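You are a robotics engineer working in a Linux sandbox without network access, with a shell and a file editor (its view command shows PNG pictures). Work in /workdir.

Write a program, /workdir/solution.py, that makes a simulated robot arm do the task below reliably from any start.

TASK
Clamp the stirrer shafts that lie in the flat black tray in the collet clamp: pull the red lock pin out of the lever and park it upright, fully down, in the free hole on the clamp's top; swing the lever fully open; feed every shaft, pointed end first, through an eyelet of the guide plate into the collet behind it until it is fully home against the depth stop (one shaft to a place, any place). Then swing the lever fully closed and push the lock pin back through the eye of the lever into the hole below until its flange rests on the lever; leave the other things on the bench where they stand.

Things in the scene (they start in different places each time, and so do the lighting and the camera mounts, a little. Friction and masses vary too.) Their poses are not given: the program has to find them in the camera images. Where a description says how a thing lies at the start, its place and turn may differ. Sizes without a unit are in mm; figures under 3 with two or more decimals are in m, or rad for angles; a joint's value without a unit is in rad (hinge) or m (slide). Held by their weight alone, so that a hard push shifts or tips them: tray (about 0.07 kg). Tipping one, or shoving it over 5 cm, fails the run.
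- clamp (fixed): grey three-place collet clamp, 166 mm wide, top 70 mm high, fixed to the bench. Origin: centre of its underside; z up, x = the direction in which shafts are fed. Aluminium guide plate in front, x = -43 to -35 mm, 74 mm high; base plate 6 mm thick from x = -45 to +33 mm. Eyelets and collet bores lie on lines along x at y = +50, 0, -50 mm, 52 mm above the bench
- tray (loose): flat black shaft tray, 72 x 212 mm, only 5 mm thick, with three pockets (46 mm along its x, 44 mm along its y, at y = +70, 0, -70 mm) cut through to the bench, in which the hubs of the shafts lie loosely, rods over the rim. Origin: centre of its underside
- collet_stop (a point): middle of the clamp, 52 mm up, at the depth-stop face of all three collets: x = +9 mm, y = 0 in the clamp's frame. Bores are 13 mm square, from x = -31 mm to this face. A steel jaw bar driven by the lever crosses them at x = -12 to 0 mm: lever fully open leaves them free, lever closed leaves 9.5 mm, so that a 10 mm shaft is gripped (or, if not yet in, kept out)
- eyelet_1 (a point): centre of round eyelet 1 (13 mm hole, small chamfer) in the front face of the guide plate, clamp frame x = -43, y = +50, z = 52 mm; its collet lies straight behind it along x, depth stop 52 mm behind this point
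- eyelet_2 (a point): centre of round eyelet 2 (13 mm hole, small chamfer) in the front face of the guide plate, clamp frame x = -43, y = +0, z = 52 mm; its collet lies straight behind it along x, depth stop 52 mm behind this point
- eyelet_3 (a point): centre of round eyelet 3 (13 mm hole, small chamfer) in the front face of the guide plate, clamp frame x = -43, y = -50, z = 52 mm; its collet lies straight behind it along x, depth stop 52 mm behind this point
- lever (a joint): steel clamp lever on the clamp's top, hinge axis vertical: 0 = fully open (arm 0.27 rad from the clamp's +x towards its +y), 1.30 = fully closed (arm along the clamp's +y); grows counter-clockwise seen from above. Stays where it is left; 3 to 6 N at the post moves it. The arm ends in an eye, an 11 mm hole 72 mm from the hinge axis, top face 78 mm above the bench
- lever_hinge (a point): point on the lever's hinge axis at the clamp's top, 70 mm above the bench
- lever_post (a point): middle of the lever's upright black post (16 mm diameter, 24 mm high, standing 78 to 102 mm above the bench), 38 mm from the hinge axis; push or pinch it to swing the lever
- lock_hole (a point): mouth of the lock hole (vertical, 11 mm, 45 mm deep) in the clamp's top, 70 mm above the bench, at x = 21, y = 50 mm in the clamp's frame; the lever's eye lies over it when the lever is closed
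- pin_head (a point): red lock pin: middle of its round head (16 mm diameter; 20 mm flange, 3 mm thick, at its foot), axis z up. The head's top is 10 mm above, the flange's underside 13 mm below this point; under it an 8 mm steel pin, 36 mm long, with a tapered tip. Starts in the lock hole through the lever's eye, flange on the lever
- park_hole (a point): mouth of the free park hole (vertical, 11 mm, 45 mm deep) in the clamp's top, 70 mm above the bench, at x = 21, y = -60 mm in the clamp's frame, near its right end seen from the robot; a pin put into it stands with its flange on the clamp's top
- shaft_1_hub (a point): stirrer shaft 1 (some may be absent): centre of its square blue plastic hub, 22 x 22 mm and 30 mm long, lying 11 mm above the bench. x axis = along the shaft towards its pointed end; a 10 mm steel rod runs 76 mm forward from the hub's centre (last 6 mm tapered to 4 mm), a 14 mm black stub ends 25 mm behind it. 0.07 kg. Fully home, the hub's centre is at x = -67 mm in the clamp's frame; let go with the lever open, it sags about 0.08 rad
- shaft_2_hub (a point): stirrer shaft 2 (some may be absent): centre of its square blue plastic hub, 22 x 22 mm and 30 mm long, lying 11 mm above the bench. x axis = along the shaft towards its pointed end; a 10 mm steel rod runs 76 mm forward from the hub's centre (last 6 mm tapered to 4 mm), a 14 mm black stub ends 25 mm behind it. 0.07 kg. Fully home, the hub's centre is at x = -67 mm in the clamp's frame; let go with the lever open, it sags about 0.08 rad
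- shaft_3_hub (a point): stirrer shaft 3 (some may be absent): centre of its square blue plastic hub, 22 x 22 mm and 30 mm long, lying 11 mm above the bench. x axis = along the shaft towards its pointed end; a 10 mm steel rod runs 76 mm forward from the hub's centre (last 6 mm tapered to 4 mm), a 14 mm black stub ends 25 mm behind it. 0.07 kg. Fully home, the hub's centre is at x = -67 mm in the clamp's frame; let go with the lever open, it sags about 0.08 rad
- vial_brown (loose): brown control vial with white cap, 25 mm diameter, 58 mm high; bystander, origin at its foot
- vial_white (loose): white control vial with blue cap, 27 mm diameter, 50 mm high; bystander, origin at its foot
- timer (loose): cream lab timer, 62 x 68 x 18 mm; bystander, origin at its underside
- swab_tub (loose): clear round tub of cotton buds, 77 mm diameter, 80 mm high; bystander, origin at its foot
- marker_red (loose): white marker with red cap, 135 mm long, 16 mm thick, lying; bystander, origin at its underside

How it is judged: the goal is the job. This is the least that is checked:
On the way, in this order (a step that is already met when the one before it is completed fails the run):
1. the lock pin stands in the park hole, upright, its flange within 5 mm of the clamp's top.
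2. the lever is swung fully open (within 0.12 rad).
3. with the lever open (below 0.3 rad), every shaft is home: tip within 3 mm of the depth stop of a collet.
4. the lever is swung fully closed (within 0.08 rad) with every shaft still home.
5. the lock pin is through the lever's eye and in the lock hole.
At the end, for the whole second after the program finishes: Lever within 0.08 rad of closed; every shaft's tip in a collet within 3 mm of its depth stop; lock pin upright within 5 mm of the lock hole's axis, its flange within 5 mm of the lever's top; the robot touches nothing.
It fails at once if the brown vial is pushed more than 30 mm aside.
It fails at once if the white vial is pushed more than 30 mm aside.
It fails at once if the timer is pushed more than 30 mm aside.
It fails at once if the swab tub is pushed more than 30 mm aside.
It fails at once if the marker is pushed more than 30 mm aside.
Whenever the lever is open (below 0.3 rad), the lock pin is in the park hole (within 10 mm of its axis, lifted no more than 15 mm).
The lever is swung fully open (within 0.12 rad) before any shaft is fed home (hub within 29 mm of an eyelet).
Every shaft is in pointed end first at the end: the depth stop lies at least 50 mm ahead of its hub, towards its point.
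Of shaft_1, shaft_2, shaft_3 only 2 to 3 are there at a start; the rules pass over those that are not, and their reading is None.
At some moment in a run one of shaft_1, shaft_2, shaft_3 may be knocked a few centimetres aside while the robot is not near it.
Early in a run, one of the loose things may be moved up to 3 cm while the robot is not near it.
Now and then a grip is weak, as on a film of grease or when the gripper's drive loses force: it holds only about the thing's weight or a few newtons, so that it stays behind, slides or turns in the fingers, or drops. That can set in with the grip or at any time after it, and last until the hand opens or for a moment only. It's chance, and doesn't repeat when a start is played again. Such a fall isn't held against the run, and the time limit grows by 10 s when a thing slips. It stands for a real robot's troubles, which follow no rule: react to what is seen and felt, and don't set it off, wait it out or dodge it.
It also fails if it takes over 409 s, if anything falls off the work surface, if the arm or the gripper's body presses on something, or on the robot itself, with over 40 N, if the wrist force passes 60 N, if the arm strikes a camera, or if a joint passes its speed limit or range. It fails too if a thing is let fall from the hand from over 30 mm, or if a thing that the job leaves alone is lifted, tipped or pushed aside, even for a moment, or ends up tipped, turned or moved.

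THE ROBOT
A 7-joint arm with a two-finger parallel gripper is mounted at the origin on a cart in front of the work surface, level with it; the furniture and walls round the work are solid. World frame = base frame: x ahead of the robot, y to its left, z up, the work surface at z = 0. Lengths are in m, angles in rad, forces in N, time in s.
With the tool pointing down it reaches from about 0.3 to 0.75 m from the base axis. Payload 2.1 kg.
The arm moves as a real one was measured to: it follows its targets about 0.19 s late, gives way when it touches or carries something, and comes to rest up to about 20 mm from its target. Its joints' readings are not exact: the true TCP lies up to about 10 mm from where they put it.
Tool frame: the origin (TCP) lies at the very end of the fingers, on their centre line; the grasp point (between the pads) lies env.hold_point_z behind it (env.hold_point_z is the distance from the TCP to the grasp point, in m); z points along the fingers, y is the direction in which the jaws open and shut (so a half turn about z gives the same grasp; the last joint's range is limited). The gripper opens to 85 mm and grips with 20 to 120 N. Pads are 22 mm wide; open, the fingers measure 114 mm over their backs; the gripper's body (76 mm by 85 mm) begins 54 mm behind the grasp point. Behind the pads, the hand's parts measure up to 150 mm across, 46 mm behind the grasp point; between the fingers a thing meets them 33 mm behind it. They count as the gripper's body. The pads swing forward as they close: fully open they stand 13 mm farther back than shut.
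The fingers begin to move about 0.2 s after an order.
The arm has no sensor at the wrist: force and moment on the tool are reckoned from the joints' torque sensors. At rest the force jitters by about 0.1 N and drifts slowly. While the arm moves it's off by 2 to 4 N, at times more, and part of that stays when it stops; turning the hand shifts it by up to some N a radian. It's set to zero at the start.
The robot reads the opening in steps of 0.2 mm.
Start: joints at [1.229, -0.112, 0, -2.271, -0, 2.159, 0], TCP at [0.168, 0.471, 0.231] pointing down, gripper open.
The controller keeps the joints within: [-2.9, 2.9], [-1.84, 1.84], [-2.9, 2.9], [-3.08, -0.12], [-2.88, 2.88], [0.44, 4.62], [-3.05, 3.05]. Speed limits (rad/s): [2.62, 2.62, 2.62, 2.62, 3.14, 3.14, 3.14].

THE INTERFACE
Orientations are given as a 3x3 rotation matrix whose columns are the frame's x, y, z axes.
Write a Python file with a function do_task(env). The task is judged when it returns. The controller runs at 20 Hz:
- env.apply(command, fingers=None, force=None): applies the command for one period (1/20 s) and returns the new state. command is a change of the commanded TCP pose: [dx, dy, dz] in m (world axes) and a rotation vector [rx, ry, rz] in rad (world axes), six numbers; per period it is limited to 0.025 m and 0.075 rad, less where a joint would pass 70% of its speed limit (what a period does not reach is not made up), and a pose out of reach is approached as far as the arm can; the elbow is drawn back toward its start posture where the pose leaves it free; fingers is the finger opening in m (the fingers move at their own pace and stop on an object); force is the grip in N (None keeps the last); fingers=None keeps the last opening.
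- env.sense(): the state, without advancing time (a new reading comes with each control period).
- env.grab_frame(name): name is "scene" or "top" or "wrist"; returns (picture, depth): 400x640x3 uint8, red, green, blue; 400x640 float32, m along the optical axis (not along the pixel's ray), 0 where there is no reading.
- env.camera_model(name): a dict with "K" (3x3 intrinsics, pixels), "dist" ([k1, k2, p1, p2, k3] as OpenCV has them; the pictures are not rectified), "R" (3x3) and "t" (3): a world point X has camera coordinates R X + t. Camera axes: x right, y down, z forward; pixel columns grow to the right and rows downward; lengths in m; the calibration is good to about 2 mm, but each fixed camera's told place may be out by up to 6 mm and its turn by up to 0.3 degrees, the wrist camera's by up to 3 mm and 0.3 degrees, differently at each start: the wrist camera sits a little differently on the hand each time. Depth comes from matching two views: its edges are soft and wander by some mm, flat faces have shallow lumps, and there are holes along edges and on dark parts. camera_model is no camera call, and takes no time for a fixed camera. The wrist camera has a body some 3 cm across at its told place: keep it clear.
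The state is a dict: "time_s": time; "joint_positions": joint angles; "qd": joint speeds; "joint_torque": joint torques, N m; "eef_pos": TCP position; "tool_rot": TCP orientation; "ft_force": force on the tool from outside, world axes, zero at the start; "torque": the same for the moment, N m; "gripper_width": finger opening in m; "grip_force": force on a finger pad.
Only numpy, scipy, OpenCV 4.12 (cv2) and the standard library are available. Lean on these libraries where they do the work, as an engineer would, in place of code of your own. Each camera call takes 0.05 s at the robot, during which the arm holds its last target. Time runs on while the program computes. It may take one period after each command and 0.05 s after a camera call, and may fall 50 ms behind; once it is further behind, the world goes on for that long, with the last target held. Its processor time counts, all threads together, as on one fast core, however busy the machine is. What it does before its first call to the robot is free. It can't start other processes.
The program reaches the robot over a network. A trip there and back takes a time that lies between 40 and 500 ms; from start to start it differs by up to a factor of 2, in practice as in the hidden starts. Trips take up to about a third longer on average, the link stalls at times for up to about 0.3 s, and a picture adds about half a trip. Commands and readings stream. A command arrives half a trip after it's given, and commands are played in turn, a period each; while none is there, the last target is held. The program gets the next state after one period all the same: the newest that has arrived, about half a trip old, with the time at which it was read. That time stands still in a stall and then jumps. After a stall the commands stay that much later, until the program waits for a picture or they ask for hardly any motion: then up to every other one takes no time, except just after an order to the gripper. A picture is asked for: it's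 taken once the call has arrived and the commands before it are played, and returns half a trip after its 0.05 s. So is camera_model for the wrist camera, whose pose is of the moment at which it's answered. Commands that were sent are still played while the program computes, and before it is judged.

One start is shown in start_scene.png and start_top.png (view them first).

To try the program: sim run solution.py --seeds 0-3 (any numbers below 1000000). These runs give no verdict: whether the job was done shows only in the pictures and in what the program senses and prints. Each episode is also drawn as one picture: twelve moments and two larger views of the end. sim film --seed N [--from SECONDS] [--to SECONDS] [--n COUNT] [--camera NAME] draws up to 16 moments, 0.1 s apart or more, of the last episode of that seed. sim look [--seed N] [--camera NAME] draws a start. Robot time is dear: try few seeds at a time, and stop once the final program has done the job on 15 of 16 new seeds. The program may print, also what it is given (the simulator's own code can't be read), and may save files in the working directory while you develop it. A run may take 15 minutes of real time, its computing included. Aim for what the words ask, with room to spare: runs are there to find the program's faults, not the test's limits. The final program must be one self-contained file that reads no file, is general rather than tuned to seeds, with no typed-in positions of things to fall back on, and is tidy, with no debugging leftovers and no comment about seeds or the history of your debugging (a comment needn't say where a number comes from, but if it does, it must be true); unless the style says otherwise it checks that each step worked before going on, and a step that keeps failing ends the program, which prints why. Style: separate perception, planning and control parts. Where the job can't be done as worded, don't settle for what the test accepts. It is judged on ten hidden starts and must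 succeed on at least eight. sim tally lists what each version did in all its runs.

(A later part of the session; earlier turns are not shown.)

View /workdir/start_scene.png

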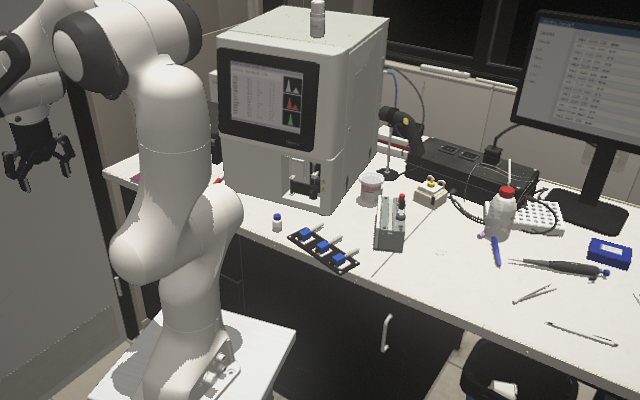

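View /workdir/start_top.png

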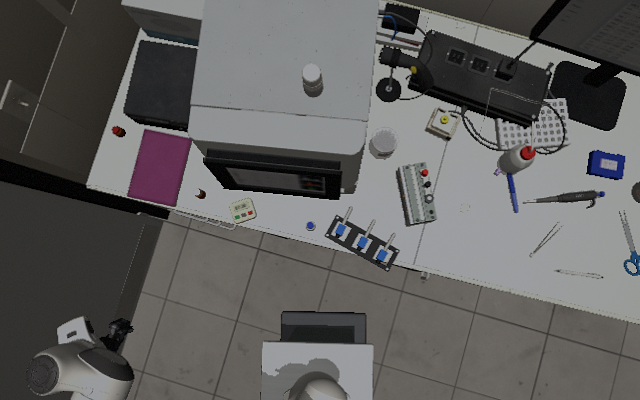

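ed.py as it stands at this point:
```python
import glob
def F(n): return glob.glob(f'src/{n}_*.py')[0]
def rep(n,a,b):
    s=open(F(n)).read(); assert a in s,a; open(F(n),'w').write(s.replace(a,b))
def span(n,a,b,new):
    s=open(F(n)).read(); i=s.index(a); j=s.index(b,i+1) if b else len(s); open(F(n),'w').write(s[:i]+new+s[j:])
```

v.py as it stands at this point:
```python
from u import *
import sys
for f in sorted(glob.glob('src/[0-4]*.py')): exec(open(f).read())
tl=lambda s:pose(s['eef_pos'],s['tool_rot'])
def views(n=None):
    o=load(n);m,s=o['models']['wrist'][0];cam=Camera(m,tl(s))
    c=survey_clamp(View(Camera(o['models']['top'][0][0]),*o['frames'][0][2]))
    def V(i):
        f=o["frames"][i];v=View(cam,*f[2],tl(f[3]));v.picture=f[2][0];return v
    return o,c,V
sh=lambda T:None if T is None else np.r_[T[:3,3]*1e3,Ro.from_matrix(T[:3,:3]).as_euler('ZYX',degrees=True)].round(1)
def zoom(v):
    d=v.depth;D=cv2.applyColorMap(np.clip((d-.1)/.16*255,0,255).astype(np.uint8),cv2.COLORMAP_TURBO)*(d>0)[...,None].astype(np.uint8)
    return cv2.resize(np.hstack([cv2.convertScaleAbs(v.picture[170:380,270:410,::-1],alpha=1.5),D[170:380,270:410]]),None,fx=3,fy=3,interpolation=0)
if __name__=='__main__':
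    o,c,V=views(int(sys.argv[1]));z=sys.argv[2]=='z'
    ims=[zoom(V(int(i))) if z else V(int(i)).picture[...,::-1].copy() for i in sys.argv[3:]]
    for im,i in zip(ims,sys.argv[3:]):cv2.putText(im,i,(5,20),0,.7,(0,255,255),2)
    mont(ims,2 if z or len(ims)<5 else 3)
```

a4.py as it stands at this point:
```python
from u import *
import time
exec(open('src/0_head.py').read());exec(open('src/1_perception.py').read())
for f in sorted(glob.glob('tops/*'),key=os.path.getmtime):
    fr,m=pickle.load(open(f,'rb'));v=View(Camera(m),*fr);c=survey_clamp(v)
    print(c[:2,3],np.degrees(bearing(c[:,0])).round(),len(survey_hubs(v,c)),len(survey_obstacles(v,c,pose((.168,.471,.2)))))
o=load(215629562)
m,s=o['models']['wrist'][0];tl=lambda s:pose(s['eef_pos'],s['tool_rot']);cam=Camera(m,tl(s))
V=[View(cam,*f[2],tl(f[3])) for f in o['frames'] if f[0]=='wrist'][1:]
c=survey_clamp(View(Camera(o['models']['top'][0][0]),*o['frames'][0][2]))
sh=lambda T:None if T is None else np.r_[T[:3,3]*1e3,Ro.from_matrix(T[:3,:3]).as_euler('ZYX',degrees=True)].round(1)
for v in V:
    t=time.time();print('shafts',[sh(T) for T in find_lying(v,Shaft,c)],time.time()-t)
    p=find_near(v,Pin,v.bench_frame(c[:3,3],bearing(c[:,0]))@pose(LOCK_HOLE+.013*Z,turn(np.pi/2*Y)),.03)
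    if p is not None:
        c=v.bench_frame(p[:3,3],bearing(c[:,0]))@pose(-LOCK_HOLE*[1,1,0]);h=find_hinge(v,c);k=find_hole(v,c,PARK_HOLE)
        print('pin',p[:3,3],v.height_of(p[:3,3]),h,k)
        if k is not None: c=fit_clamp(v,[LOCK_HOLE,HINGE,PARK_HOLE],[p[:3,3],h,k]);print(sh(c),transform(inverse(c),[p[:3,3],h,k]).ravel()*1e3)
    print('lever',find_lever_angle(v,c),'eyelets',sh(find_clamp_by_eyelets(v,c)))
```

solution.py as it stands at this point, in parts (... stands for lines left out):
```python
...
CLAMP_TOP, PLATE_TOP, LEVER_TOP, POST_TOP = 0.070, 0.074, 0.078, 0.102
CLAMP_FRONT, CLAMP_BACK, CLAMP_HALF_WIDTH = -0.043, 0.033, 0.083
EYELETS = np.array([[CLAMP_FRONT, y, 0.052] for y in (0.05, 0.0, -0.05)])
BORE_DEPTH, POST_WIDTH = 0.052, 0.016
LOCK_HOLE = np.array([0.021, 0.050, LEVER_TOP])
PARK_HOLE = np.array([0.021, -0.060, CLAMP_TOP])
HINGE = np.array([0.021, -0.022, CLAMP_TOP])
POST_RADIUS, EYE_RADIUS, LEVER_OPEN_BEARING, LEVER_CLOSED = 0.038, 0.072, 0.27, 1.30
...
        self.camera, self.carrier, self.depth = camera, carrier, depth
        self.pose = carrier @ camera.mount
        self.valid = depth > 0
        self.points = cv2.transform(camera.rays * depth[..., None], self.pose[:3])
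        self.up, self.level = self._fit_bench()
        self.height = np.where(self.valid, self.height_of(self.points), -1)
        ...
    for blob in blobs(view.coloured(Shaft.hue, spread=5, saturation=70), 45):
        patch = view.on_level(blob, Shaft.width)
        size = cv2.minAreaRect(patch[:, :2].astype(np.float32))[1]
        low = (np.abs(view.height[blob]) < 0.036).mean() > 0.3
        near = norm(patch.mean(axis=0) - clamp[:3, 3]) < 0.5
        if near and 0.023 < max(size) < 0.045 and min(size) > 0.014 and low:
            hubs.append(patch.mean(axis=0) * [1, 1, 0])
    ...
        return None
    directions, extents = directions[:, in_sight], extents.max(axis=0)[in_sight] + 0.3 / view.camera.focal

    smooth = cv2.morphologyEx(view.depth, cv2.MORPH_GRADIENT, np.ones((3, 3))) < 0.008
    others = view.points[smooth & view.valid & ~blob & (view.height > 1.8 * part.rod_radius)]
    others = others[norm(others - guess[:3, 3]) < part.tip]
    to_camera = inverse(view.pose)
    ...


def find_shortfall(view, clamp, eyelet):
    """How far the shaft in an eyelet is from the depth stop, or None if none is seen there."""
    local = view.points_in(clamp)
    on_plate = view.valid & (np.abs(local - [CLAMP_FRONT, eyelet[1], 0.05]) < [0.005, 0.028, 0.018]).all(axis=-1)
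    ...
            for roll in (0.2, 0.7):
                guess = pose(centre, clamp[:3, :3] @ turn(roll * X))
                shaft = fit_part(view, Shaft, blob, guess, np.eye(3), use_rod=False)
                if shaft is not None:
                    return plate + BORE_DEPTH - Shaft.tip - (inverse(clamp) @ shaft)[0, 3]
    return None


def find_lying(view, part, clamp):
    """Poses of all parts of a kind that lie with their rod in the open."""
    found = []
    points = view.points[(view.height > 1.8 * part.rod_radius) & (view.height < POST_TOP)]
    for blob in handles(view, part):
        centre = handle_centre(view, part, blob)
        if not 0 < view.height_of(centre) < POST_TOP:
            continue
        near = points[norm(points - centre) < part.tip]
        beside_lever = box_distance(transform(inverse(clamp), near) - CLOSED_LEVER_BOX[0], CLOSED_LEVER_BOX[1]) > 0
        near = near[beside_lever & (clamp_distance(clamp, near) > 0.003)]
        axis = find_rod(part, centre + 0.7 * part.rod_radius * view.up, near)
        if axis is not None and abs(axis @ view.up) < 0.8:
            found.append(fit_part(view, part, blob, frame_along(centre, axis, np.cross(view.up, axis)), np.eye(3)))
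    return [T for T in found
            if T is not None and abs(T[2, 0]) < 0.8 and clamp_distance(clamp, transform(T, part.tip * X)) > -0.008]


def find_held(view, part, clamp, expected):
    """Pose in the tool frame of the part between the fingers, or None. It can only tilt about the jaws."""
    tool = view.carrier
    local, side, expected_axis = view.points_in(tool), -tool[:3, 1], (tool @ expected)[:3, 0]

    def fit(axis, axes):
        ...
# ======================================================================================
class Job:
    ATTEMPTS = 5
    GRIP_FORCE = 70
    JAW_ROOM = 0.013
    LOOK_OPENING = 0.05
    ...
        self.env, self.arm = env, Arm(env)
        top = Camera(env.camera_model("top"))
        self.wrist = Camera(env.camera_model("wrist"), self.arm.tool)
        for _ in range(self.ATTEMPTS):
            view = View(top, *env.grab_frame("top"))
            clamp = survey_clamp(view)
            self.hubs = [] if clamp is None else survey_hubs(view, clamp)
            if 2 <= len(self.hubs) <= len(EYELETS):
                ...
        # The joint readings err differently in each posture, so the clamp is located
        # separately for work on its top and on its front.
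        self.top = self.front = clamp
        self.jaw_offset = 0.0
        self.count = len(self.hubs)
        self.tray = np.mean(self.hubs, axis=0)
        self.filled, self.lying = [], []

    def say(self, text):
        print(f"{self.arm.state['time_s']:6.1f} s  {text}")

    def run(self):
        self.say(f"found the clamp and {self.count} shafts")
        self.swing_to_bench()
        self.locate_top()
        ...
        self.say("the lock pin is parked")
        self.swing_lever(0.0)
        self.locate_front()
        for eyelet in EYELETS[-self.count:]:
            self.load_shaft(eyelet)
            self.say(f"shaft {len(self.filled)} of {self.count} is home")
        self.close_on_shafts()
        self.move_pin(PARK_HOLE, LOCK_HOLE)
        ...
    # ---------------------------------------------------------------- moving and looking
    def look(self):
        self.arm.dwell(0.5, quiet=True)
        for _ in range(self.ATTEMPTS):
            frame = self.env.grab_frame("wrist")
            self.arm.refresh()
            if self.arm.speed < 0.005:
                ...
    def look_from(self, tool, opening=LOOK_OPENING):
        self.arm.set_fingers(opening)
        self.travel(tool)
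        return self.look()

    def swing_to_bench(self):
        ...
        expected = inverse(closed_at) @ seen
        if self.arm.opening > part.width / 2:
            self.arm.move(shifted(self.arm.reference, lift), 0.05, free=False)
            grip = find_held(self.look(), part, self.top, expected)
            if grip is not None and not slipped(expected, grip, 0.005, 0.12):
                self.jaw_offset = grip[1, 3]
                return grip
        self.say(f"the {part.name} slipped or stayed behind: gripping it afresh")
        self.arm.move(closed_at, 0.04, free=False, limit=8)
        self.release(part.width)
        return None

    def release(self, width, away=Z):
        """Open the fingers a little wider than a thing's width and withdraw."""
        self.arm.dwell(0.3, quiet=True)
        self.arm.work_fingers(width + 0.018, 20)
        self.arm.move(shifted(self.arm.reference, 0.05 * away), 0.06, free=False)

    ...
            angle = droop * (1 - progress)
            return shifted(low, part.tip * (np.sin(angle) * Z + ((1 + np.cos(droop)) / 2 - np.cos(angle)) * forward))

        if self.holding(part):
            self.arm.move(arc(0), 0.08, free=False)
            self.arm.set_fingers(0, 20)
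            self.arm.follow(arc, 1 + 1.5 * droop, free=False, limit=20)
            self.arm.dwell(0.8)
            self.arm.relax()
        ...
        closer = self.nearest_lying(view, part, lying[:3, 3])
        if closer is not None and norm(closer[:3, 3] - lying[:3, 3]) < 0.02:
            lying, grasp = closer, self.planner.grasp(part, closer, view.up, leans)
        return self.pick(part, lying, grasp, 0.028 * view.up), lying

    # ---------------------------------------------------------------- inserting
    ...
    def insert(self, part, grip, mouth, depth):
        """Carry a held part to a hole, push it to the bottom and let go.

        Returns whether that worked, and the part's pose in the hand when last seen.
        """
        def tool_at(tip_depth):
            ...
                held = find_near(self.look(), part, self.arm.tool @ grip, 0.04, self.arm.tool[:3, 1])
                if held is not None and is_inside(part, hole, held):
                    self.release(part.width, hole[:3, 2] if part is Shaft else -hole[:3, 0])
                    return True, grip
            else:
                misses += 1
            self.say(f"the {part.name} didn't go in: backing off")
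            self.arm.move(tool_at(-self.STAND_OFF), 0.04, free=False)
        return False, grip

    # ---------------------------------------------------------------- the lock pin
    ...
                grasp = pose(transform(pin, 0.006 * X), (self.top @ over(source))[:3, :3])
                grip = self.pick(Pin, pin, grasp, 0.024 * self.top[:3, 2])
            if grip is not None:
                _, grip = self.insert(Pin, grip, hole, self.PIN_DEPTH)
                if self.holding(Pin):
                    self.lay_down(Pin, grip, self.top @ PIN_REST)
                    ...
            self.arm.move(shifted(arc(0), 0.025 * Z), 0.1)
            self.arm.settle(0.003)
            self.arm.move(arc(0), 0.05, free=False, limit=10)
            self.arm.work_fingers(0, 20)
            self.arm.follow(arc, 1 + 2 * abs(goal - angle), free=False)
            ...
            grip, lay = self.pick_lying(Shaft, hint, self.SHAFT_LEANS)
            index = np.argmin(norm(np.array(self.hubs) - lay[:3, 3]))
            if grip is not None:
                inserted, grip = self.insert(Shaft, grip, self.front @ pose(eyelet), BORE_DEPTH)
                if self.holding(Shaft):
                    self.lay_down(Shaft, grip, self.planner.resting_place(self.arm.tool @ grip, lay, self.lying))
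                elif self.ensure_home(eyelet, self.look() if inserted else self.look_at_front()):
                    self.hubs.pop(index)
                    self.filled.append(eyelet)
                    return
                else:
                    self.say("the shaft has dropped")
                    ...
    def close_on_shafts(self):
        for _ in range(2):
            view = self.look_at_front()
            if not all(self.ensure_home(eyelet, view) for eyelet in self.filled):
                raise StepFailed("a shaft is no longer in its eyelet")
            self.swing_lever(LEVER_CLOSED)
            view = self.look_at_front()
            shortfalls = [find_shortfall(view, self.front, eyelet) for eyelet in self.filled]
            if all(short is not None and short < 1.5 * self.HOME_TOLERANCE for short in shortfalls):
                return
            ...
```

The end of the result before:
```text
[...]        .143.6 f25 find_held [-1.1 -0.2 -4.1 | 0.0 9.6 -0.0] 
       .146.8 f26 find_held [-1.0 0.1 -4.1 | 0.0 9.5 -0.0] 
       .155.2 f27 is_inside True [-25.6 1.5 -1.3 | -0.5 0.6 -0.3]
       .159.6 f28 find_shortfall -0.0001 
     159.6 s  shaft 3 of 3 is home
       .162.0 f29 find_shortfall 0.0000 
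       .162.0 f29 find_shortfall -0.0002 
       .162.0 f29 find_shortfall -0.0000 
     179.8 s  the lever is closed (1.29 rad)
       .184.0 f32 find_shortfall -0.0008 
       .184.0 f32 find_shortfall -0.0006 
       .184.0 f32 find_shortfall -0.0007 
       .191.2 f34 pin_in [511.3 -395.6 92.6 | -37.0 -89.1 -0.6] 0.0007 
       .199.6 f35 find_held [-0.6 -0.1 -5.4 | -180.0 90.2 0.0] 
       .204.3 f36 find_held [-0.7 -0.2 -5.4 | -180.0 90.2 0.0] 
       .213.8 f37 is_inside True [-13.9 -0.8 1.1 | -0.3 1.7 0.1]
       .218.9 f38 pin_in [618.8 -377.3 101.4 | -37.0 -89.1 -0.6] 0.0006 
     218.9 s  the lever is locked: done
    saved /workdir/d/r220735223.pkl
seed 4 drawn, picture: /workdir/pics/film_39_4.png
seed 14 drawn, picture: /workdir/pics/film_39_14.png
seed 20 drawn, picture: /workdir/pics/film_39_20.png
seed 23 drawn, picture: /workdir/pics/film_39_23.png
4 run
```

```bash
cd /workdir; python3 - <<'E'
from ed import *
rep(1,"""    smooth = cv2.morphologyEx(view.depth, cv2.MORPH_GRADIENT, np.ones((3, 3))) < 0.008
    others = view.points[smooth & view.valid & ~blob""","    others = view.points[view.smooth & ~blob")
rep(1,"        self.points = cv2.transform(","""        step = cv2.morphologyEx(cv2.medianBlur(depth, 3), cv2.MORPH_GRADIENT, np.ones((3, 3)))
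        self.smooth = self.valid & (step < 0.008)
        self.points = cv2.transform(""")
span(1,"def find_lying","def find_held",'''def find_lying(view, part, clamp):
    """Poses of all parts of a kind that lie with their rod in the open."""
    beyond_hand = view.points_in(view.carrier)[..., 2] > 0.008
    points = view.points[view.smooth & beyond_hand & (view.height > 1.8 * part.rod_radius) & (view.height < POST_TOP)]
    found = []
    for blob in handles(view, part):
        centre = handle_centre(view, part, blob)
        if not 0 < view.height_of(centre) < (POST_TOP if part is Pin else 0.04):
            continue
        near = points[norm(points - centre) < part.tip]
        beside_lever = box_distance(transform(inverse(clamp), near) - CLOSED_LEVER_BOX[0], CLOSED_LEVER_BOX[1]) > 0
        near = near[beside_lever & (clamp_distance(clamp, near) > 0.003)]
        axis = find_rod(part, centre + 0.7 * part.rod_radius * view.up, near)
        if axis is None or abs(axis @ view.up) > 0.8:
            continue
        lying = fit_part(view, part, blob, frame_along(centre, axis, np.cross(view.up, axis)), np.eye(3))
        if lying is not None and lying[:3, 0] @ axis > np.cos(0.4):
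            found.append(lying)
    return found


''')
E
cat > a7.py <<'E'
from v import *
for n,fs in((219987796,(17,18,32,44,45,46)),(220705077,(11,12,17,18,23,24,29)),(220735223,(11,12,17,18,23,29))):
  o,c,V=views(n);c=find_clamp_by_eyelets(V(10),shifted(c,np.array([.008,-.008,0])))
  for i in fs:print(i,[sh(T) for T in find_lying(V(i),Shaft,c)],find_lying(V(i),Pin,c))
E
python3 a7.py
cat > inj.py <<'E'

_present=Job.present; _n={Shaft:0,Pin:0}
def _p(s,part,*a):
    _n[part]+=1; f=FAULTS.get((part.__name__,_n[part]))
    if f:
        t0=s.arm.ticks+f[0]; st=Arm.step
        def step(ref,free=False,quiet=False,**g):
            if s.arm.ticks==t0: g=dict(fingers=f[1],force=20); print('INJECT',f)
            if s.arm.ticks==t0+f[2]: g=dict(fingers=0,force=70)
            st(s.arm,ref,free,quiet,**g)
        s.arm.step=step
    return _present(s,part,*a)
Job.present=_p
E
sed -i 's/_n\b/_cnt/g' inj.py
cat > gi.sh <<'E'
cat src/[0-4]*.py > solution.py; (cat solution.py; echo "FAULTS=$2"; cat inj.py dbg.py rec.py) > ti$1.py; sim run ti$1.py --seeds $1
E
sh gi.sh 2 "{('Shaft',1):(10,.0222,14),('Shaft',3):(22,.03,8)}"; sh gi.sh 3 "{('Pin',1):(38,.03,8)}"
```

```text
17 [array([486.9, -59.2,  13.9, -31.4,   0.9,   5.3]), array([ 469.1, -129. ,   14.2,  -11.2,   -0.6,    2.4]), array([ 539.3, -169.5,   15.6,  -12.4,   -0.7,   -0.6])] []
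18 [array([ 469. , -128.2,   14.3,  -10.9,   -0.9,   -0.3])] []
32 [array([486.2, -61.3,  13.8, -24.4,   0.9,   4.1]), array([ 538.6, -169.7,   37.6,  -11. ,   -0.7,   -1.1])] []
44 [] []
45 [array([ 547.3, -173.5,   15.1,  -13.2,   -0.5,    1.7])] []
46 [array([ 543.9, -172.4,   16.8,  -13.3,   -1. ,   -1.6])] []
11 [array([486.8, -59.6,  13.6, -32.7,   0.5,   4.7]), array([ 470.4, -125.2,   14.2,  -25. ,   -0.8,    4.6]), array([ 443.1, -189.9,   14.7,  -15.2,   -0.5,   -0.6])] []
12 [array([ 468.2, -126.3,   13.9,   74.6,   -5.9,   -1.8]), array([ 443. , -189.4,   14.3,  -15.8,   -1. ,    0.2])] []
17 [array([487. , -59.1,  14.4, -30.6,   0.5,   2.3]), array([ 469.6, -124.6,   14.7,  -24.1,   -0.8,    0.7])] []
18 [array([ 469.7, -123.7,   14.4,  -23.7,   -1. ,   -0.3])] []
23 [array([486.7, -58.6,  15.3, -26.9,   0.8,   0.4])] []
24 [array([486.4, -57.9,  14.8, -26.3,   0.8,   0.5])] []
29 [] []
11 [array([490.9, -94.2,  18.4, -28.8,   0.3,   3.3]), array([ 454.6, -171.5,   18.7,  -41. ,   -1.1,    1.6]), array([ 420.9, -215.3,   19.2,  -19.4,    0.7,   -0.9])] []
12 [array([ 420.9, -214.5,   19.1,  -19.8,    0.9,    0.4]), array([ 455.1, -171.4,   18.8,  -40.9,   -1.1,    1.9])] []
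17 [array([491.3, -92.8,  19. , -28.1,   0.7,   1.6]), array([ 453.9, -170.3,   19.1,  -41.2,   -1. ,    0.9])] []
18 [array([491. , -92.7,  18.8, -27.8,   0.6,   2.1]), array([ 453.7, -170.2,   18.8,  -40.3,   -1. ,    0.3])] []
23 [array([490.6, -91.4,  19.5, -27.9,   0.5,   1.3])] []
29 [] [array([[-0.3051,  0.9493, -0.075 ,  0.6486],
       [-0.9241, -0.2761,  0.2643, -0.1613],
       [ 0.2302,  0.1499,  0.9615,  0.0426],
       [ 0.    ,  0.    ,  0.    ,  1.    ]])]
seed 2: ran (210.47 s, 1.8 s of it while the program computed)
  peaks (forces smoothed over 0.04 s; joint_speed as a share of its limit): {'wrist_N': 8.62, 'joint_speed': 0.33}
  printed:
       0.0 s  found the clamp and 2 shafts
       .12.0 f3 pin_in [588.8 -406.7 98.5 | -48.1 -89.2 -0.7] 0.0003 
       .19.6 f4 find_held [0.7 0.1 -5.2 | 0.0 90.0 -0.0] 
       .24.0 f5 find_held [0.6 -0.2 -5.5 | 0.0 90.0 0.0] 
       .31.9 f6 is_inside True [-13.5 -1.8 1.1 | -0.5 2.1 0.0]
       .36.5 f7 pin_in [481.7 -424.3 90.1 | -48.1 -89.2 -0.7] 0.0005 
      36.5 s  the lock pin is parked
      53.2 s  the lever is open (0.01 rad)
       .55.6 f10 find_clamp_by_eyelets [535.5 -397.0 7.9 | -81.6 0.7 0.5] 
       .58.8 f11 find_lying [461.8 -80.7 15.8 | -29.6 -1.1 0.8] [393.3 -213.4 16.6 | -46.9 -0.6 1.4] 
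       .61.1 f12 find_lying [461.7 -81.1 15.8 | -29.4 -0.9 3.2] [392.9 -213.4 16.3 | -46.0 -0.7 0.8] 
       .68.3 f13 find_held [-0.8 0.0 -4.0 | -0.0 1.3 0.0] 
    INJECT (10, 0.0222, 14)
       .71.2 f14 find_held None 
       .73.6 f15 find_shortfall None 
      73.6 s  the shaft has dropped
       .76.6 f16 find_lying [462.0 -80.6 15.2 | -29.2 -1.0 3.0] [437.5 -249.9 18.7 | -52.9 -6.5 -2.6] 
       .79.0 f17 find_lying [461.4 -80.7 15.5 | -29.4 -1.1 3.4] [437.5 -250.1 18.7 | -52.9 -6.6 -2.4] 
       .86.0 f18 find_held [-0.3 0.3 -4.9 | -0.0 7.4 0.0] 
       .88.5 f19 find_held [-0.2 0.2 -4.9 | -0.0 7.5 -0.0] 
       .99.2 f20 is_inside True [-25.4 -0.3 -0.6 | 0.3 -0.2 -0.4]
       .103.0 f21 find_shortfall -0.0005 
     103.0 s  shaft 1 of 2 is home
       .106.6 f22 find_lying [461.5 -77.5 16.4 | -29.7 -1.0 1.3] 
       .108.9 f23 find_lying [461.4 -77.4 16.5 | -29.1 -0.8 0.4] 
       .116.7 f24 find_held [-1.0 0.2 -3.9 | -0.0 1.8 0.0] 
    INJECT (22, 0.03, 8)
       .120.1 f25 find_held None 
       .122.5 f26 find_shortfall None 
     122.5 s  the shaft has dropped
       .125.8 f27 find_lying [468.2 -195.4 18.8 | -61.4 -6.0 -1.3] 
       .128.8 f28 find_lying [467.7 -196.0 18.6 | -61.3 -6.0 -2.2] 
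       .135.6 f29 find_held [-0.1 0.2 -3.7 | -0.0 5.5 -0.0] 
       .138.0 f30 find_held [-0.0 0.2 -3.8 | -0.0 5.6 -0.0] 
       .148.2 f31 is_inside True [-24.3 0.2 -1.5 | 0.1 0.3 -0.4]
       .152.1 f32 find_shortfall -0.0000 
     152.1 s  shaft 2 of 2 is home
       .154.1 f33 find_shortfall -0.0001 
       .154.1 f33 find_shortfall -0.0002 
     170.8 s  the lever is closed (1.30 rad)
       .174.9 f36 find_shortfall -0.0012 
       .174.9 f36 find_shortfall -0.0006 
       .181.4 f38 pin_in [481.6 -424.4 90.0 | -48.1 -89.2 -0.7] 0.0005 
       .189.4 f39 find_held [0.5 -0.1 -5.4 | 180.0 90.1 -0.0] 
       .193.8 f40 find_held [0.6 -0.0 -5.5 | 180.0 90.1 -0.0] 
       .203.6 f41 is_inside True [-13.4 -0.8 1.5 | -0.3 1.9 0.2]
       .208.2 f42 pin_in [589.7 -407.5 98.9 | -48.1 -89.2 -0.7] 0.0005 
     208.2 s  the lever is locked: done
    saved /workdir/d/r221227002.pkl
seed 2 drawn, picture: /workdir/pics/film_40_2.png
1 run
seed 3: ran (227.35 s, 1.7 s of it while the program computed)
  peaks (forces smoothed over 0.04 s; joint_speed as a share of its limit): {'wrist_N': 9.84, 'joint_speed': 0.33}
  printed:
       0.0 s  found the clamp and 2 shafts
       .11.6 f3 pin_in [574.6 -410.6 100.6 | -54.3 -88.9 -1.1] 0.0005 
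       .18.4 f4 find_held [0.2 0.1 -5.3 | -180.0 90.1 0.0] 
    INJECT (38, 0.03, 8)
       .22.9 f5 find_held None 
       .24.7 f6 pin_in None None 
       .27.0 f7 pin_in None None 
      27.0 s  looking for the fallen lock pin
       .30.4 f8 find_lying [420.4 -476.5 16.6 | -161.2 174.0 10.6] 
       .35.9 f9 find_lying [421.4 -476.4 16.2 | -159.8 174.1 -6.3] 
       .43.9 f10 find_held [0.8 0.3 -6.5 | -0.0 -6.0 0.0] 
      43.9 s  laying the lock pin down to grip it afresh
       .53.7 f11 find_held [0.8 -0.2 -6.4 | 0.0 -6.0 0.0] 
      59.8 s  looking for the fallen lock pin
       .63.3 f12 find_lying [486.9 -541.5 17.1 | 20.2 5.9 2.9] 
       .67.0 f13 find_lying [482.8 -542.8 14.6 | 18.8 4.4 -9.8] 
       .75.1 f14 find_held [-0.8 0.8 0.7 | -0.0 40.5 0.0] 
       .81.2 f15 find_held [-0.4 0.8 0.7 | 0.0 40.5 0.0] 
       .89.1 f16 is_inside True [-13.3 -2.4 0.7 | -0.5 -1.6 -0.3]
       .94.9 f17 pin_in [471.6 -452.8 92.0 | -54.3 -88.9 -1.1] 0.0006 
      94.9 s  the lock pin is parked
     111.1 s  the lever is open (0.00 rad)
       .113.5 f20 find_clamp_by_eyelets [520.6 -410.2 9.8 | -68.6 0.9 -0.1] 
       .116.7 f21 find_lying [468.8 -53.0 17.6 | -13.9 0.8 1.8] [437.1 -95.1 18.2 | -24.1 -0.9 0.4] 
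       .118.7 f22 find_lying [436.5 -93.5 18.2 | -23.5 -0.9 0.6] 
       .126.8 f24 find_held [0.1 0.2 -4.2 | -0.0 1.4 0.0] 
       .130.2 f25 find_held [0.2 0.4 -4.2 | -0.0 1.6 -0.0] 
       .138.0 f26 is_inside True [-24.7 0.8 -0.9 | -0.4 0.1 -0.4]
       .141.9 f27 find_shortfall 0.0002 
     141.9 s  shaft 1 of 2 is home
       .145.1 f28 find_lying [468.6 -51.5 18.2 | -13.2 0.8 -0.1] 
       .147.0 f29 find_lying [468.1 -50.6 18.0 | -13.0 0.8 -0.3] 
       .154.7 f30 find_held [-1.2 0.2 -4.4 | 0.0 0.1 -0.0] 
       .158.5 f31 find_held [-1.0 0.3 -4.4 | -0.0 -0.0 -0.0] 
       .166.3 f32 is_inside True [-23.8 0.9 -1.3 | -0.4 -0.0 -0.3]
       .170.0 f33 find_shortfall -0.0001 
     170.0 s  shaft 2 of 2 is home
       .172.0 f34 find_shortfall -0.0002 
       .172.0 f34 find_shortfall -0.0005 
     188.6 s  the lever is closed (1.30 rad)
       .192.5 f37 find_shortfall -0.0006 
       .192.5 f37 find_shortfall -0.0003 
       .199.0 f39 pin_in [471.7 -452.9 92.2 | -54.3 -88.9 -1.1] 0.0006 
       .207.3 f40 find_held [-0.1 0.2 -4.6 | -180.0 90.1 0.0] 
       .211.8 f41 find_held [-0.3 0.0 -4.5 | -180.0 90.1 -0.0] 
       .220.8 f42 is_inside True [-13.3 -0.5 1.4 | -0.4 0.9 0.1]
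       .225.2 f43 pin_in [575.2 -411.7 100.7 | -54.3 -88.9 -1.1] 0.0004 
     225.2 s  the lever is locked: done
    saved /workdir/d/r221681348.pkl
seed 3 drawn, picture: /workdir/pics/film_41_3.png
1 run
```

```bash
cd /workdir; sim film --seed 3 --from 21 --to 92 --n 16; python3 v.py 221681348 f 8 9 12 13 14 16; cp m.png m2.png; python3 v.py 220705077 f 12
```

View /workdir/m2.png

```text
picture: /workdir/pics/part_0_3.png
```

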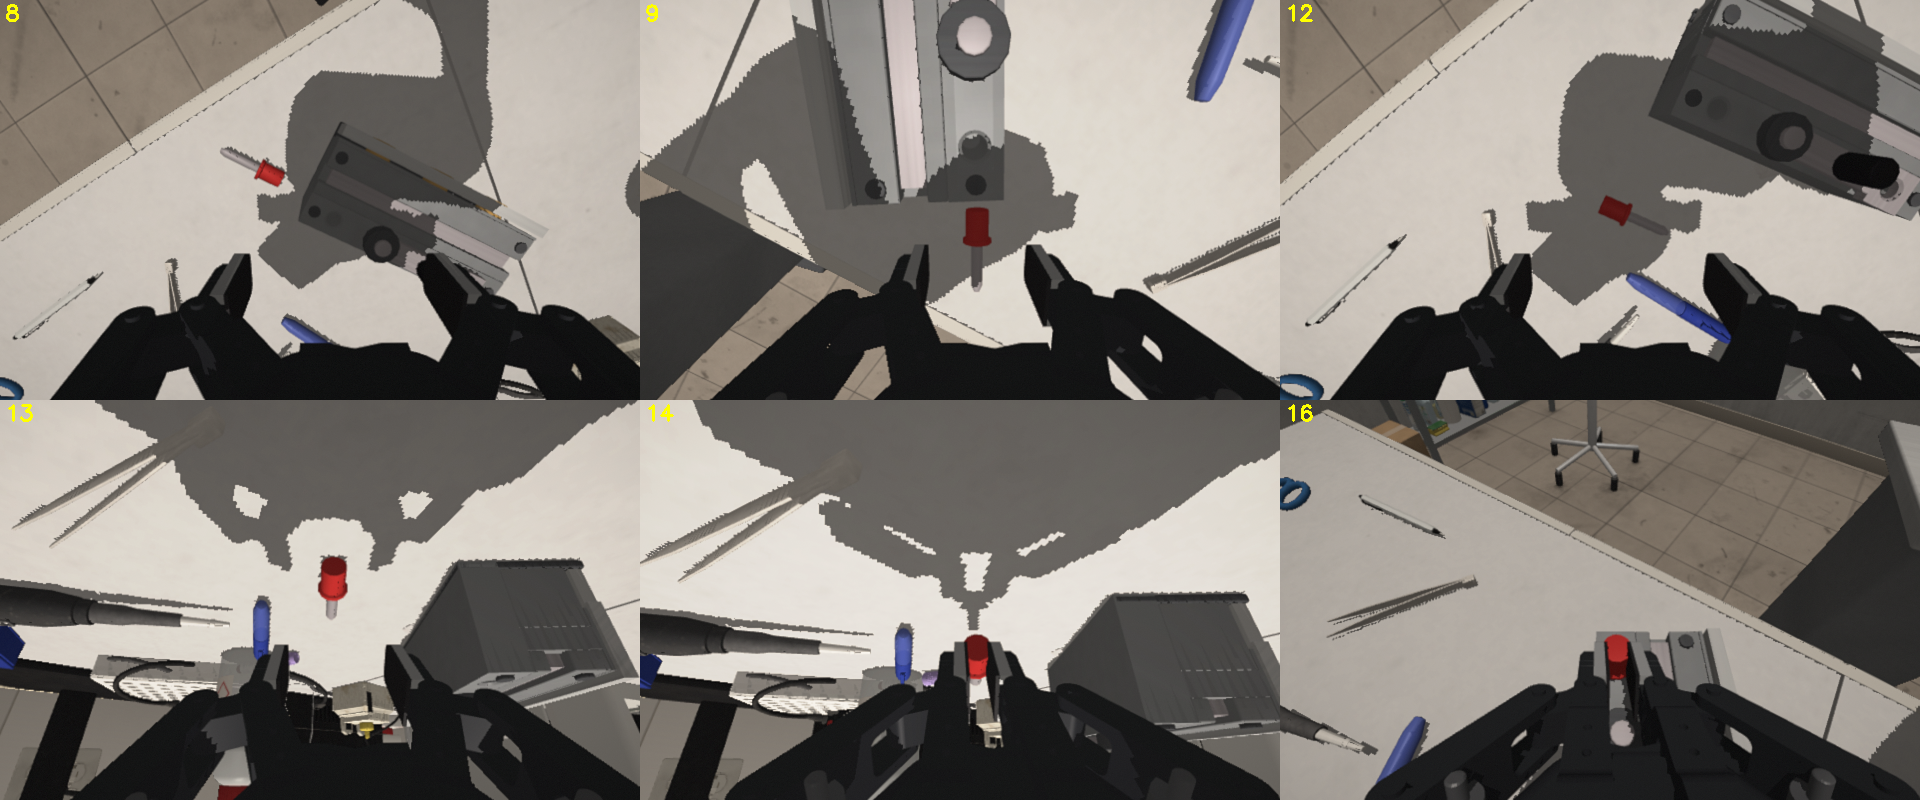

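```bash
cd /workdir; python3 - <<'E'
from ed import *
rep(1,"        low = (np.abs(view.height[blob]) < 0.036).mean() > 0.3\n","        low = (view.valid & (view.height < 0.036))[blob].sum() > (view.height > 0.036)[blob].sum()\n")
span(1,"def find_lying","        near = points[",'''def rests_on_something(view, part, clamp, centre):
    """Whether a handle is where a loose part's can be: low, or for the pin on top of the clamp."""
    height = view.height_of(centre)
    if part is Pin:
        return 0 < height < (POST_TOP if clamp_distance(clamp, centre * [1, 1, 0]) < 0.01 else 0.025)
    return 0 < height < EYELETS[0, 2] - GREATEST_SAG


def find_lying(view, part, clamp):
    """Poses of all parts of a kind that lie with their rod in the open."""
    beyond_hand = view.points_in(view.carrier)[..., 2] > 0.008
    plain = ~morph(view.coloured(Shaft.hue) | view.coloured(Pin.hue), cv2.MORPH_DILATE, 5)
    raised = (view.height > 1.8 * part.rod_radius) & (view.height < POST_TOP)
    points, found = view.points[view.smooth & beyond_hand & plain & raised], []
    for blob in handles(view, part):
        centre = handle_centre(view, part, blob)
        if not rests_on_something(view, part, clamp, centre - 0.003 * view.up):
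            continue
''')
rep(1,"        if lying is not None and lying[:3, 0] @ axis > np.cos(0.4):\n            found.append(lying)\n    return found","        if lying is not None and lying[:3, 0] @ axis > np.cos(0.4):\n            found.append(lying)\n    return [lying for lying in found if rests_on_something(view, part, clamp, lying[:3, 3])]")
rep(1,"                if shaft is not None:\n","                if shaft is not None and not rests_on_something(view, Shaft, clamp, shaft[:3, 3]):\n")
rep(1,"or None if none is seen there.","or None if none sits level in it.")
rep(0,"BORE_DEPTH, POST_WIDTH = 0.052, 0.016\n","BORE_DEPTH, POST_WIDTH = 0.052, 0.016\nGREATEST_SAG = 0.011  # of the hub of a shaft whose tip is in a collet\n")
rep(4,"""        self.arm.move(closed_at, 0.04, free=False, limit=8)
""","""        if self.holding(part):
            self.arm.set_fingers(0, self.LIGHT_FORCE)
            self.arm.move(closed_at, 0.03, free=False, limit=8)
""")
rep(4,"    GRIP_FORCE = 70","    GRIP_FORCE, LIGHT_FORCE = 70, 20")
s=open(F(4)).read().replace("fingers(0, 20)","fingers(0, self.LIGHT_FORCE)").replace("0.018, 20)","0.018, self.LIGHT_FORCE)");open(F(4),'w').write(s)
rep(4,"        return self.pick(part, lying, grasp, 0.028 * view.up), lying","        return self.pick(part, lying, grasp, self.planner.lift(part, lying)), lying")
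rep(2,"    def spin(",'''    def lift(self, part, lying):
        """The first move with a gripped part: up, or backwards if its tip is caught in an eyelet."""
        tip = transform(inverse(self.clamp) @ lying, part.tip * X)
        if part is Shaft and tip[0] > CLAMP_FRONT - 0.003 and norm((EYELETS - tip)[:, 1:]).min() < 0.012:
            return self.clamp[:3, :3] @ [CLAMP_FRONT - tip[0] - 0.012, 0, 0]
        return 0.028 * self.clamp[:3, 2]

    def spin(''')
rep(4,"""            if not all(self.ensure_home(eyelet, view) for eyelet in self.filled):
                raise StepFailed("a shaft is no longer in its eyelet")
""","""            for eyelet in self.eyelets:
                if not self.ensure_home(eyelet, view):
                    self.say("a shaft has left its eyelet")
                    self.hubs.append(transform(self.front, eyelet - Shaft.tip * X))
                    self.load_shaft(eyelet)
""")
rep(4,"for eyelet in self.filled]","for eyelet in self.eyelets]")
rep(4,"                    self.filled.append(eyelet)\n","")
rep(4,"        self.filled, self.lying = [], []\n","        self.lying = []  # the other loose parts seen when one was last picked\n")
rep(4,"        self.count = len(self.hubs)\n","        self.eyelets = EYELETS[-len(self.hubs):]\n")
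rep(4,"        self.jaw_offset = 0.0\n","        self.jaw_offset = 0.0  # where the wrist camera sees the middle of the jaws\n")
rep(4,"{self.count} shafts","{len(self.hubs)} shafts")
rep(4,"for eyelet in EYELETS[-self.count:]:","for number, eyelet in enumerate(self.eyelets, 1):")
rep(4,"shaft {len(self.filled)} of {self.count}","shaft {number} of {len(self.eyelets)}")
rep(4,"""        for _ in range(self.ATTEMPTS):
            short = find_shortfall(view, self.front, eyelet)
""","""        if find_shortfall(view, self.front, eyelet) is None:
            view = self.look_at_front(0.01)
        for _ in range(self.ATTEMPTS):
            short = find_shortfall(view, self.front, eyelet)
""")
rep(4,"self.look() if inserted else self.look_at_front()","self.look()")
rep(4,"inserted, grip = self.insert","grip = self.insert");rep(4,"_, grip = self.insert","grip = self.insert")
rep(4,"return True, grip","break");rep(4,"return False, grip","return grip")
rep(4,"        Returns whether that worked, and the part's pose in the hand when last seen.","        If that fails, the part stays in the hand. Returns its pose in the hand when last seen.")
E
python3 a4.py | head -24 | awk '{printf "%s ",$(NF-1)}'; python3 a7.py | cut -c1-200
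(sh gi.sh 9 "{('Shaft',1):(10,.0217,12),('Shaft',3):(10,.0219,5)}" > o1.txt; sh gi.sh 5 "{('Shaft',1):(10,.02205,14),('Pin',2):(25,.03,8)}" >o2.txt); cat o1.txt o2.txt
```

```text
2 2 2 2 3 2 2 2 2 3 3 2 3 2 3 2 3 2 2 2 2 3 3 3 17 [array([486.9, -59.2,  13.9, -31.4,   0.9,   5.3]), array([ 469.1, -129. ,   14.2,  -11.2,   -0.6,    2.4]), array([ 539.3, -169.5,   15.6,  -12.4,   -0.7,   -0.6])] []
18 [array([ 469. , -128.2,   14.3,  -10.9,   -0.9,   -0.3])] []
32 [array([486.2, -61.3,  13.8, -24.4,   0.9,   4.1]), array([ 538.6, -169.7,   37.6,  -11. ,   -0.7,   -1.1])] []
44 [] []
45 [array([ 547.3, -173.5,   15.1,  -13.2,   -0.5,    1.7])] []
46 [array([ 543.9, -172.4,   16.8,  -13.3,   -1. ,   -1.6])] []
11 [array([486.8, -59.6,  13.6, -32.7,   0.5,   4.7]), array([ 470.4, -125.2,   14.2,  -25. ,   -0.8,    4.6]), array([ 443.1, -189.9,   14.7,  -15.2,   -0.5,   -0.6])] []
12 [array([ 443. , -189.4,   14.3,  -15.9,   -1. ,    0.2])] []
17 [array([487. , -59.1,  14.4, -30.6,   0.5,   2.3]), array([ 469.6, -124.6,   14.7,  -24.1,   -0.8,    0.7])] []
18 [array([ 469.7, -123.7,   14.4,  -23.7,   -1. ,   -0.3])] []
23 [array([486.7, -58.6,  15.3, -26.9,   0.8,   0.4])] []
24 [array([486.4, -57.9,  14.8, -26.3,   0.8,   0.5])] []
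29 [] []
11 [array([490.9, -94.2,  18.4, -28.8,   0.3,   3.3]), array([ 454.6, -171.5,   18.7,  -41. ,   -1.1,    1.6]), array([ 420.9, -215.3,   19.2,  -19.4,    0.7,   -0.9])] []
12 [array([ 420.9, -214.5,   19.1,  -19.8,    0.9,    0.4]), array([ 455.1, -171.4,   18.8,  -40.9,   -1.1,    1.9])] []
17 [array([491.3, -92.8,  19. , -28.1,   0.7,   1.6]), array([ 453.9, -170.3,   19.1,  -41.2,   -1. ,    0.9])] []
18 [array([491. , -92.7,  18.8, -27.8,   0.6,   2.1]), array([ 453.7, -170.2,   18.8,  -40.3,   -1. ,    0.3])] []
23 [array([490.6, -91.4,  19.5, -27.9,   0.5,   1.3])] []
29 [] []
seed 9: ran (203.85 s, 2.33 s of it while the program computed)
  peaks (forces smoothed over 0.04 s; joint_speed as a share of its limit): {'wrist_N': 9.77, 'joint_speed': 0.32}
  printed:
       0.0 s  found the clamp and 3 shafts
       .11.7 f3 pin_in [614.2 -317.2 99.7 | -51.3 -89.2 -0.8] 0.0003 
       .18.8 f4 find_held [0.7 -0.6 -5.2 | 0.0 90.0 -0.0] 
       .23.4 f5 find_held [0.7 -0.6 -5.1 | 0.0 90.0 0.0] 
       .32.9 f6 is_inside True [-12.9 -2.9 0.7 | -0.5 0.9 -0.1]
       .37.5 f7 pin_in [517.5 -367.9 91.4 | -51.3 -89.2 -0.8] 0.0004 
      37.5 s  the lock pin is parked
      54.1 s  the lever is open (-0.01 rad)
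       .56.5 f10 find_clamp_by_eyelets [562.3 -322.0 8.9 | -63.6 0.7 0.2] 
       .59.0 f11 find_lying [469.7 -95.8 17.3 | -33.0 -0.9 1.9] [427.3 -153.5 17.1 | -34.8 0.7 2.9] [366.4 -193.6 17.6 | -36.6 -1.0 1.3] 
       .61.2 f12 find_lying [470.5 -95.2 17.2 | -33.3 -0.8 -0.4] [366.6 -193.1 17.4 | -36.6 -1.1 0.2] 
       .68.9 f13 find_held [-1.0 -0.8 -4.4 | 0.0 0.7 0.0] 
    INJECT (10, 0.0217, 12)
       .72.1 f14 find_held [-0.6 -0.8 -4.2 | -0.0 0.7 -0.0] 
       .82.2 f15 is_inside True [-25.2 0.1 -1.5 | 0.1 0.3 -0.1]
       .86.1 f16 find_shortfall 0.0001 
       .86.1 f16 find_shortfall 0.0001 
      86.1 s  shaft 1 of 3 is home
       .89.1 f17 find_lying [470.2 -93.9 17.9 | -32.8 -1.0 2.3] [425.9 -151.6 17.7 | -34.2 0.6 1.5] 
       .91.4 f18 find_lying [426.2 -151.3 17.3 | -34.1 0.8 0.1] 
       .99.2 f19 find_held [-0.6 -0.8 -3.8 | -0.0 -0.2 0.0] 
       .101.9 f20 find_held [-0.6 -0.7 -3.7 | 0.0 -0.1 -0.0] 
       .112.0 f21 is_inside True [-24.4 -0.8 -1.1 | 0.6 0.2 -0.4]
       .115.9 f22 find_shortfall 0.0001 
       .115.9 f22 find_shortfall 0.0001 
     115.9 s  shaft 2 of 3 is home
       .119.1 f23 find_lying [470.1 -93.3 18.1 | -33.8 -1.0 1.8] 
       .121.4 f24 find_lying [470.1 -92.3 17.9 | -33.5 -0.9 0.7] 
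       .129.3 f25 find_held [-1.0 -0.9 -4.3 | -0.0 1.7 0.0] 
    INJECT (10, 0.0219, 5)
       .132.2 f26 find_held [-1.2 -0.8 -4.2 | 0.0 1.7 -0.0] 
       .140.3 f27 is_inside True [-24.0 0.6 -1.4 | -0.5 0.4 -0.4]
       .144.3 f28 find_shortfall 0.0001 
       .144.3 f28 find_shortfall 0.0001 
     144.3 s  shaft 3 of 3 is home
       .146.3 f29 find_shortfall -0.0008 
       .146.3 f29 find_shortfall -0.0008 
       .146.3 f29 find_shortfall -0.0009 
       .146.3 f29 find_shortfall -0.0009 
       .146.3 f29 find_shortfall -0.0004 
       .146.3 f29 find_shortfall -0.0004 
     163.3 s  the lever is closed (1.29 rad)
       .167.4 f32 find_shortfall -0.0003 
       .167.4 f32 find_shortfall -0.0003 
       .167.4 f32 find_shortfall -0.0008 
       .174.0 f34 pin_in [517.5 -367.9 91.3 | -51.3 -89.2 -0.8] 0.0004 
       .183.5 f35 find_held [0.2 -0.9 -4.8 | -0.0 89.9 -0.0] 
       .188.0 f36 find_held [0.1 -1.1 -4.8 | -0.0 89.9 -0.0] 
       .197.1 f37 is_inside True [-13.2 -1.4 0.9 | -0.4 1.8 0.1]
       .201.7 f38 pin_in [615.1 -318.3 99.8 | -51.3 -89.2 -0.8] 0.0003 
     201.7 s  the lever is locked: done
    saved /workdir/d/r222418171.pkl
seed 9 drawn, picture: /workdir/pics/film_42_9.png
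1 run
seed 5: ran (240.62 s, 2.38 s of it while the program computed)
  peaks (forces smoothed over 0.04 s; joint_speed as a share of its limit): {'wrist_N': 9.97, 'joint_speed': 0.68}
  printed:
       0.0 s  found the clamp and 2 shafts
       .11.5 f3 pin_in [607.4 -336.2 97.0 | -42.0 -89.2 -0.7] 0.0009 
       .19.1 f4 find_held [0.2 -0.6 -5.1 | -0.0 90.0 -0.0] 
       .23.5 f5 find_held [0.2 -0.4 -5.1 | 0.0 90.0 0.0] 
       .32.9 f6 is_inside True [-14.1 -2.4 1.1 | -0.5 1.9 -0.0]
       .37.5 f7 pin_in [502.1 -363.5 88.3 | -42.0 -89.2 -0.7] 0.0008 
      37.5 s  the lock pin is parked
      54.0 s  the lever is open (-0.00 rad)
       .56.4 f10 find_clamp_by_eyelets [556.6 -326.6 6.0 | -76.5 0.8 0.4] 
       .59.5 f11 find_lying [470.4 -86.2 15.0 | -40.6 -1.0 3.8] [432.0 -167.0 14.8 | -29.3 1.0 0.4] 
       .61.6 f12 find_lying [470.1 -84.8 14.5 | -39.0 -0.9 3.9] [432.6 -166.0 14.5 | -29.6 0.9 -0.3] 
       .69.3 f13 find_held [-1.1 -0.5 -4.3 | 0.0 -0.3 0.0] 
    INJECT (10, 0.02205, 14)
       .72.2 f14 find_held None 
       .73.3 f15 find_shortfall None 
       .75.6 f16 find_shortfall None 
      75.6 s  the shaft has dropped
       .78.8 f17 find_lying [469.7 -85.4 14.4 | -39.4 -1.2 5.9] [457.2 -164.1 19.5 | -40.1 0.8 2.2] 
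       .81.1 f18 find_lying [470.0 -84.6 14.6 | -39.1 -1.0 4.0] [457.4 -163.3 19.8 | -39.7 0.6 1.0] 
       .88.5 f19 find_held [-0.5 -0.4 -4.8 | 0.0 0.0 0.0] 
       .91.1 f20 find_held [-0.1 -0.4 -4.9 | -0.0 0.1 -0.0] 
       .99.6 f21 is_inside True [-24.7 0.2 -0.9 | -0.6 0.0 -0.5]
       .103.3 f22 find_shortfall -0.0001 
       .103.3 f22 find_shortfall -0.0001 
     103.3 s  shaft 1 of 2 is home
       .106.9 f23 find_lying [469.1 -84.4 15.2 | -40.1 -0.8 1.9] 
       .109.4 f24 find_lying [469.7 -82.6 15.0 | -39.3 -0.8 1.4] 
       .116.9 f25 find_held [-1.0 -0.4 -3.5 | 0.0 5.6 0.0] 
       .119.7 f26 find_held [-0.7 -0.5 -3.4 | -0.0 5.6 0.0] 
       .129.5 f27 is_inside True [-24.4 0.2 -1.4 | 0.2 0.1 -0.5]
       .133.3 f28 find_shortfall -0.0002 
       .133.3 f28 find_shortfall -0.0002 
     133.3 s  shaft 2 of 2 is home
       .135.4 f29 find_shortfall 0.0001 
       .135.4 f29 find_shortfall 0.0001 
       .135.4 f29 find_shortfall -0.0002 
       .135.4 f29 find_shortfall -0.0002 
     151.9 s  the lever is closed (1.30 rad)
       .155.9 f32 find_shortfall -0.0004 
       .155.9 f32 find_shortfall -0.0008 
       .162.4 f34 pin_in [502.0 -363.5 88.4 | -42.0 -89.2 -0.7] 0.0009 
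       .169.9 f35 find_held [-0.1 -0.0 -5.6 | -180.0 90.2 0.0] 
    INJECT (25, 0.03, 8)
       .174.4 f36 find_held None 
       .176.1 f37 pin_in None None 
       .178.3 f38 pin_in None None 
     178.3 s  looking for the fallen lock pin
       .181.1 f39 find_lying [532.2 -171.9 10.9 | -12.7 6.7 -10.3] 
       .185.0 f40 find_lying [533.0 -168.8 11.7 | -13.9 6.3 -0.4] 
       .195.9 f41 find_held [-0.6 -0.1 -0.2 | 0.0 37.9 0.0] 
       .203.0 f42 find_held [-0.4 -0.1 -0.0 | 0.0 37.9 0.0] 
     209.9 s  the lock pin didn't go in: backing off
       .212.2 f43 find_held [-0.5 -0.1 -0.0 | -0.0 37.9 -0.0] 
     219.1 s  the lock pin didn't go in: backing off
       .221.5 f44 find_held [-0.4 -0.1 0.1 | 0.0 37.9 -0.0] 
       .230.2 f45 is_inside True [-16.2 -0.3 -3.3 | 0.5 -1.4 0.1]
       .238.2 f46 pin_in [607.9 -335.5 96.6 | -42.0 -89.2 -0.7] 0.0007 
     238.2 s  the lever is locked: done
    saved /workdir/d/r222955481.pkl
seed 5 drawn, picture: /workdir/pics/film_43_5.png
1 run
```

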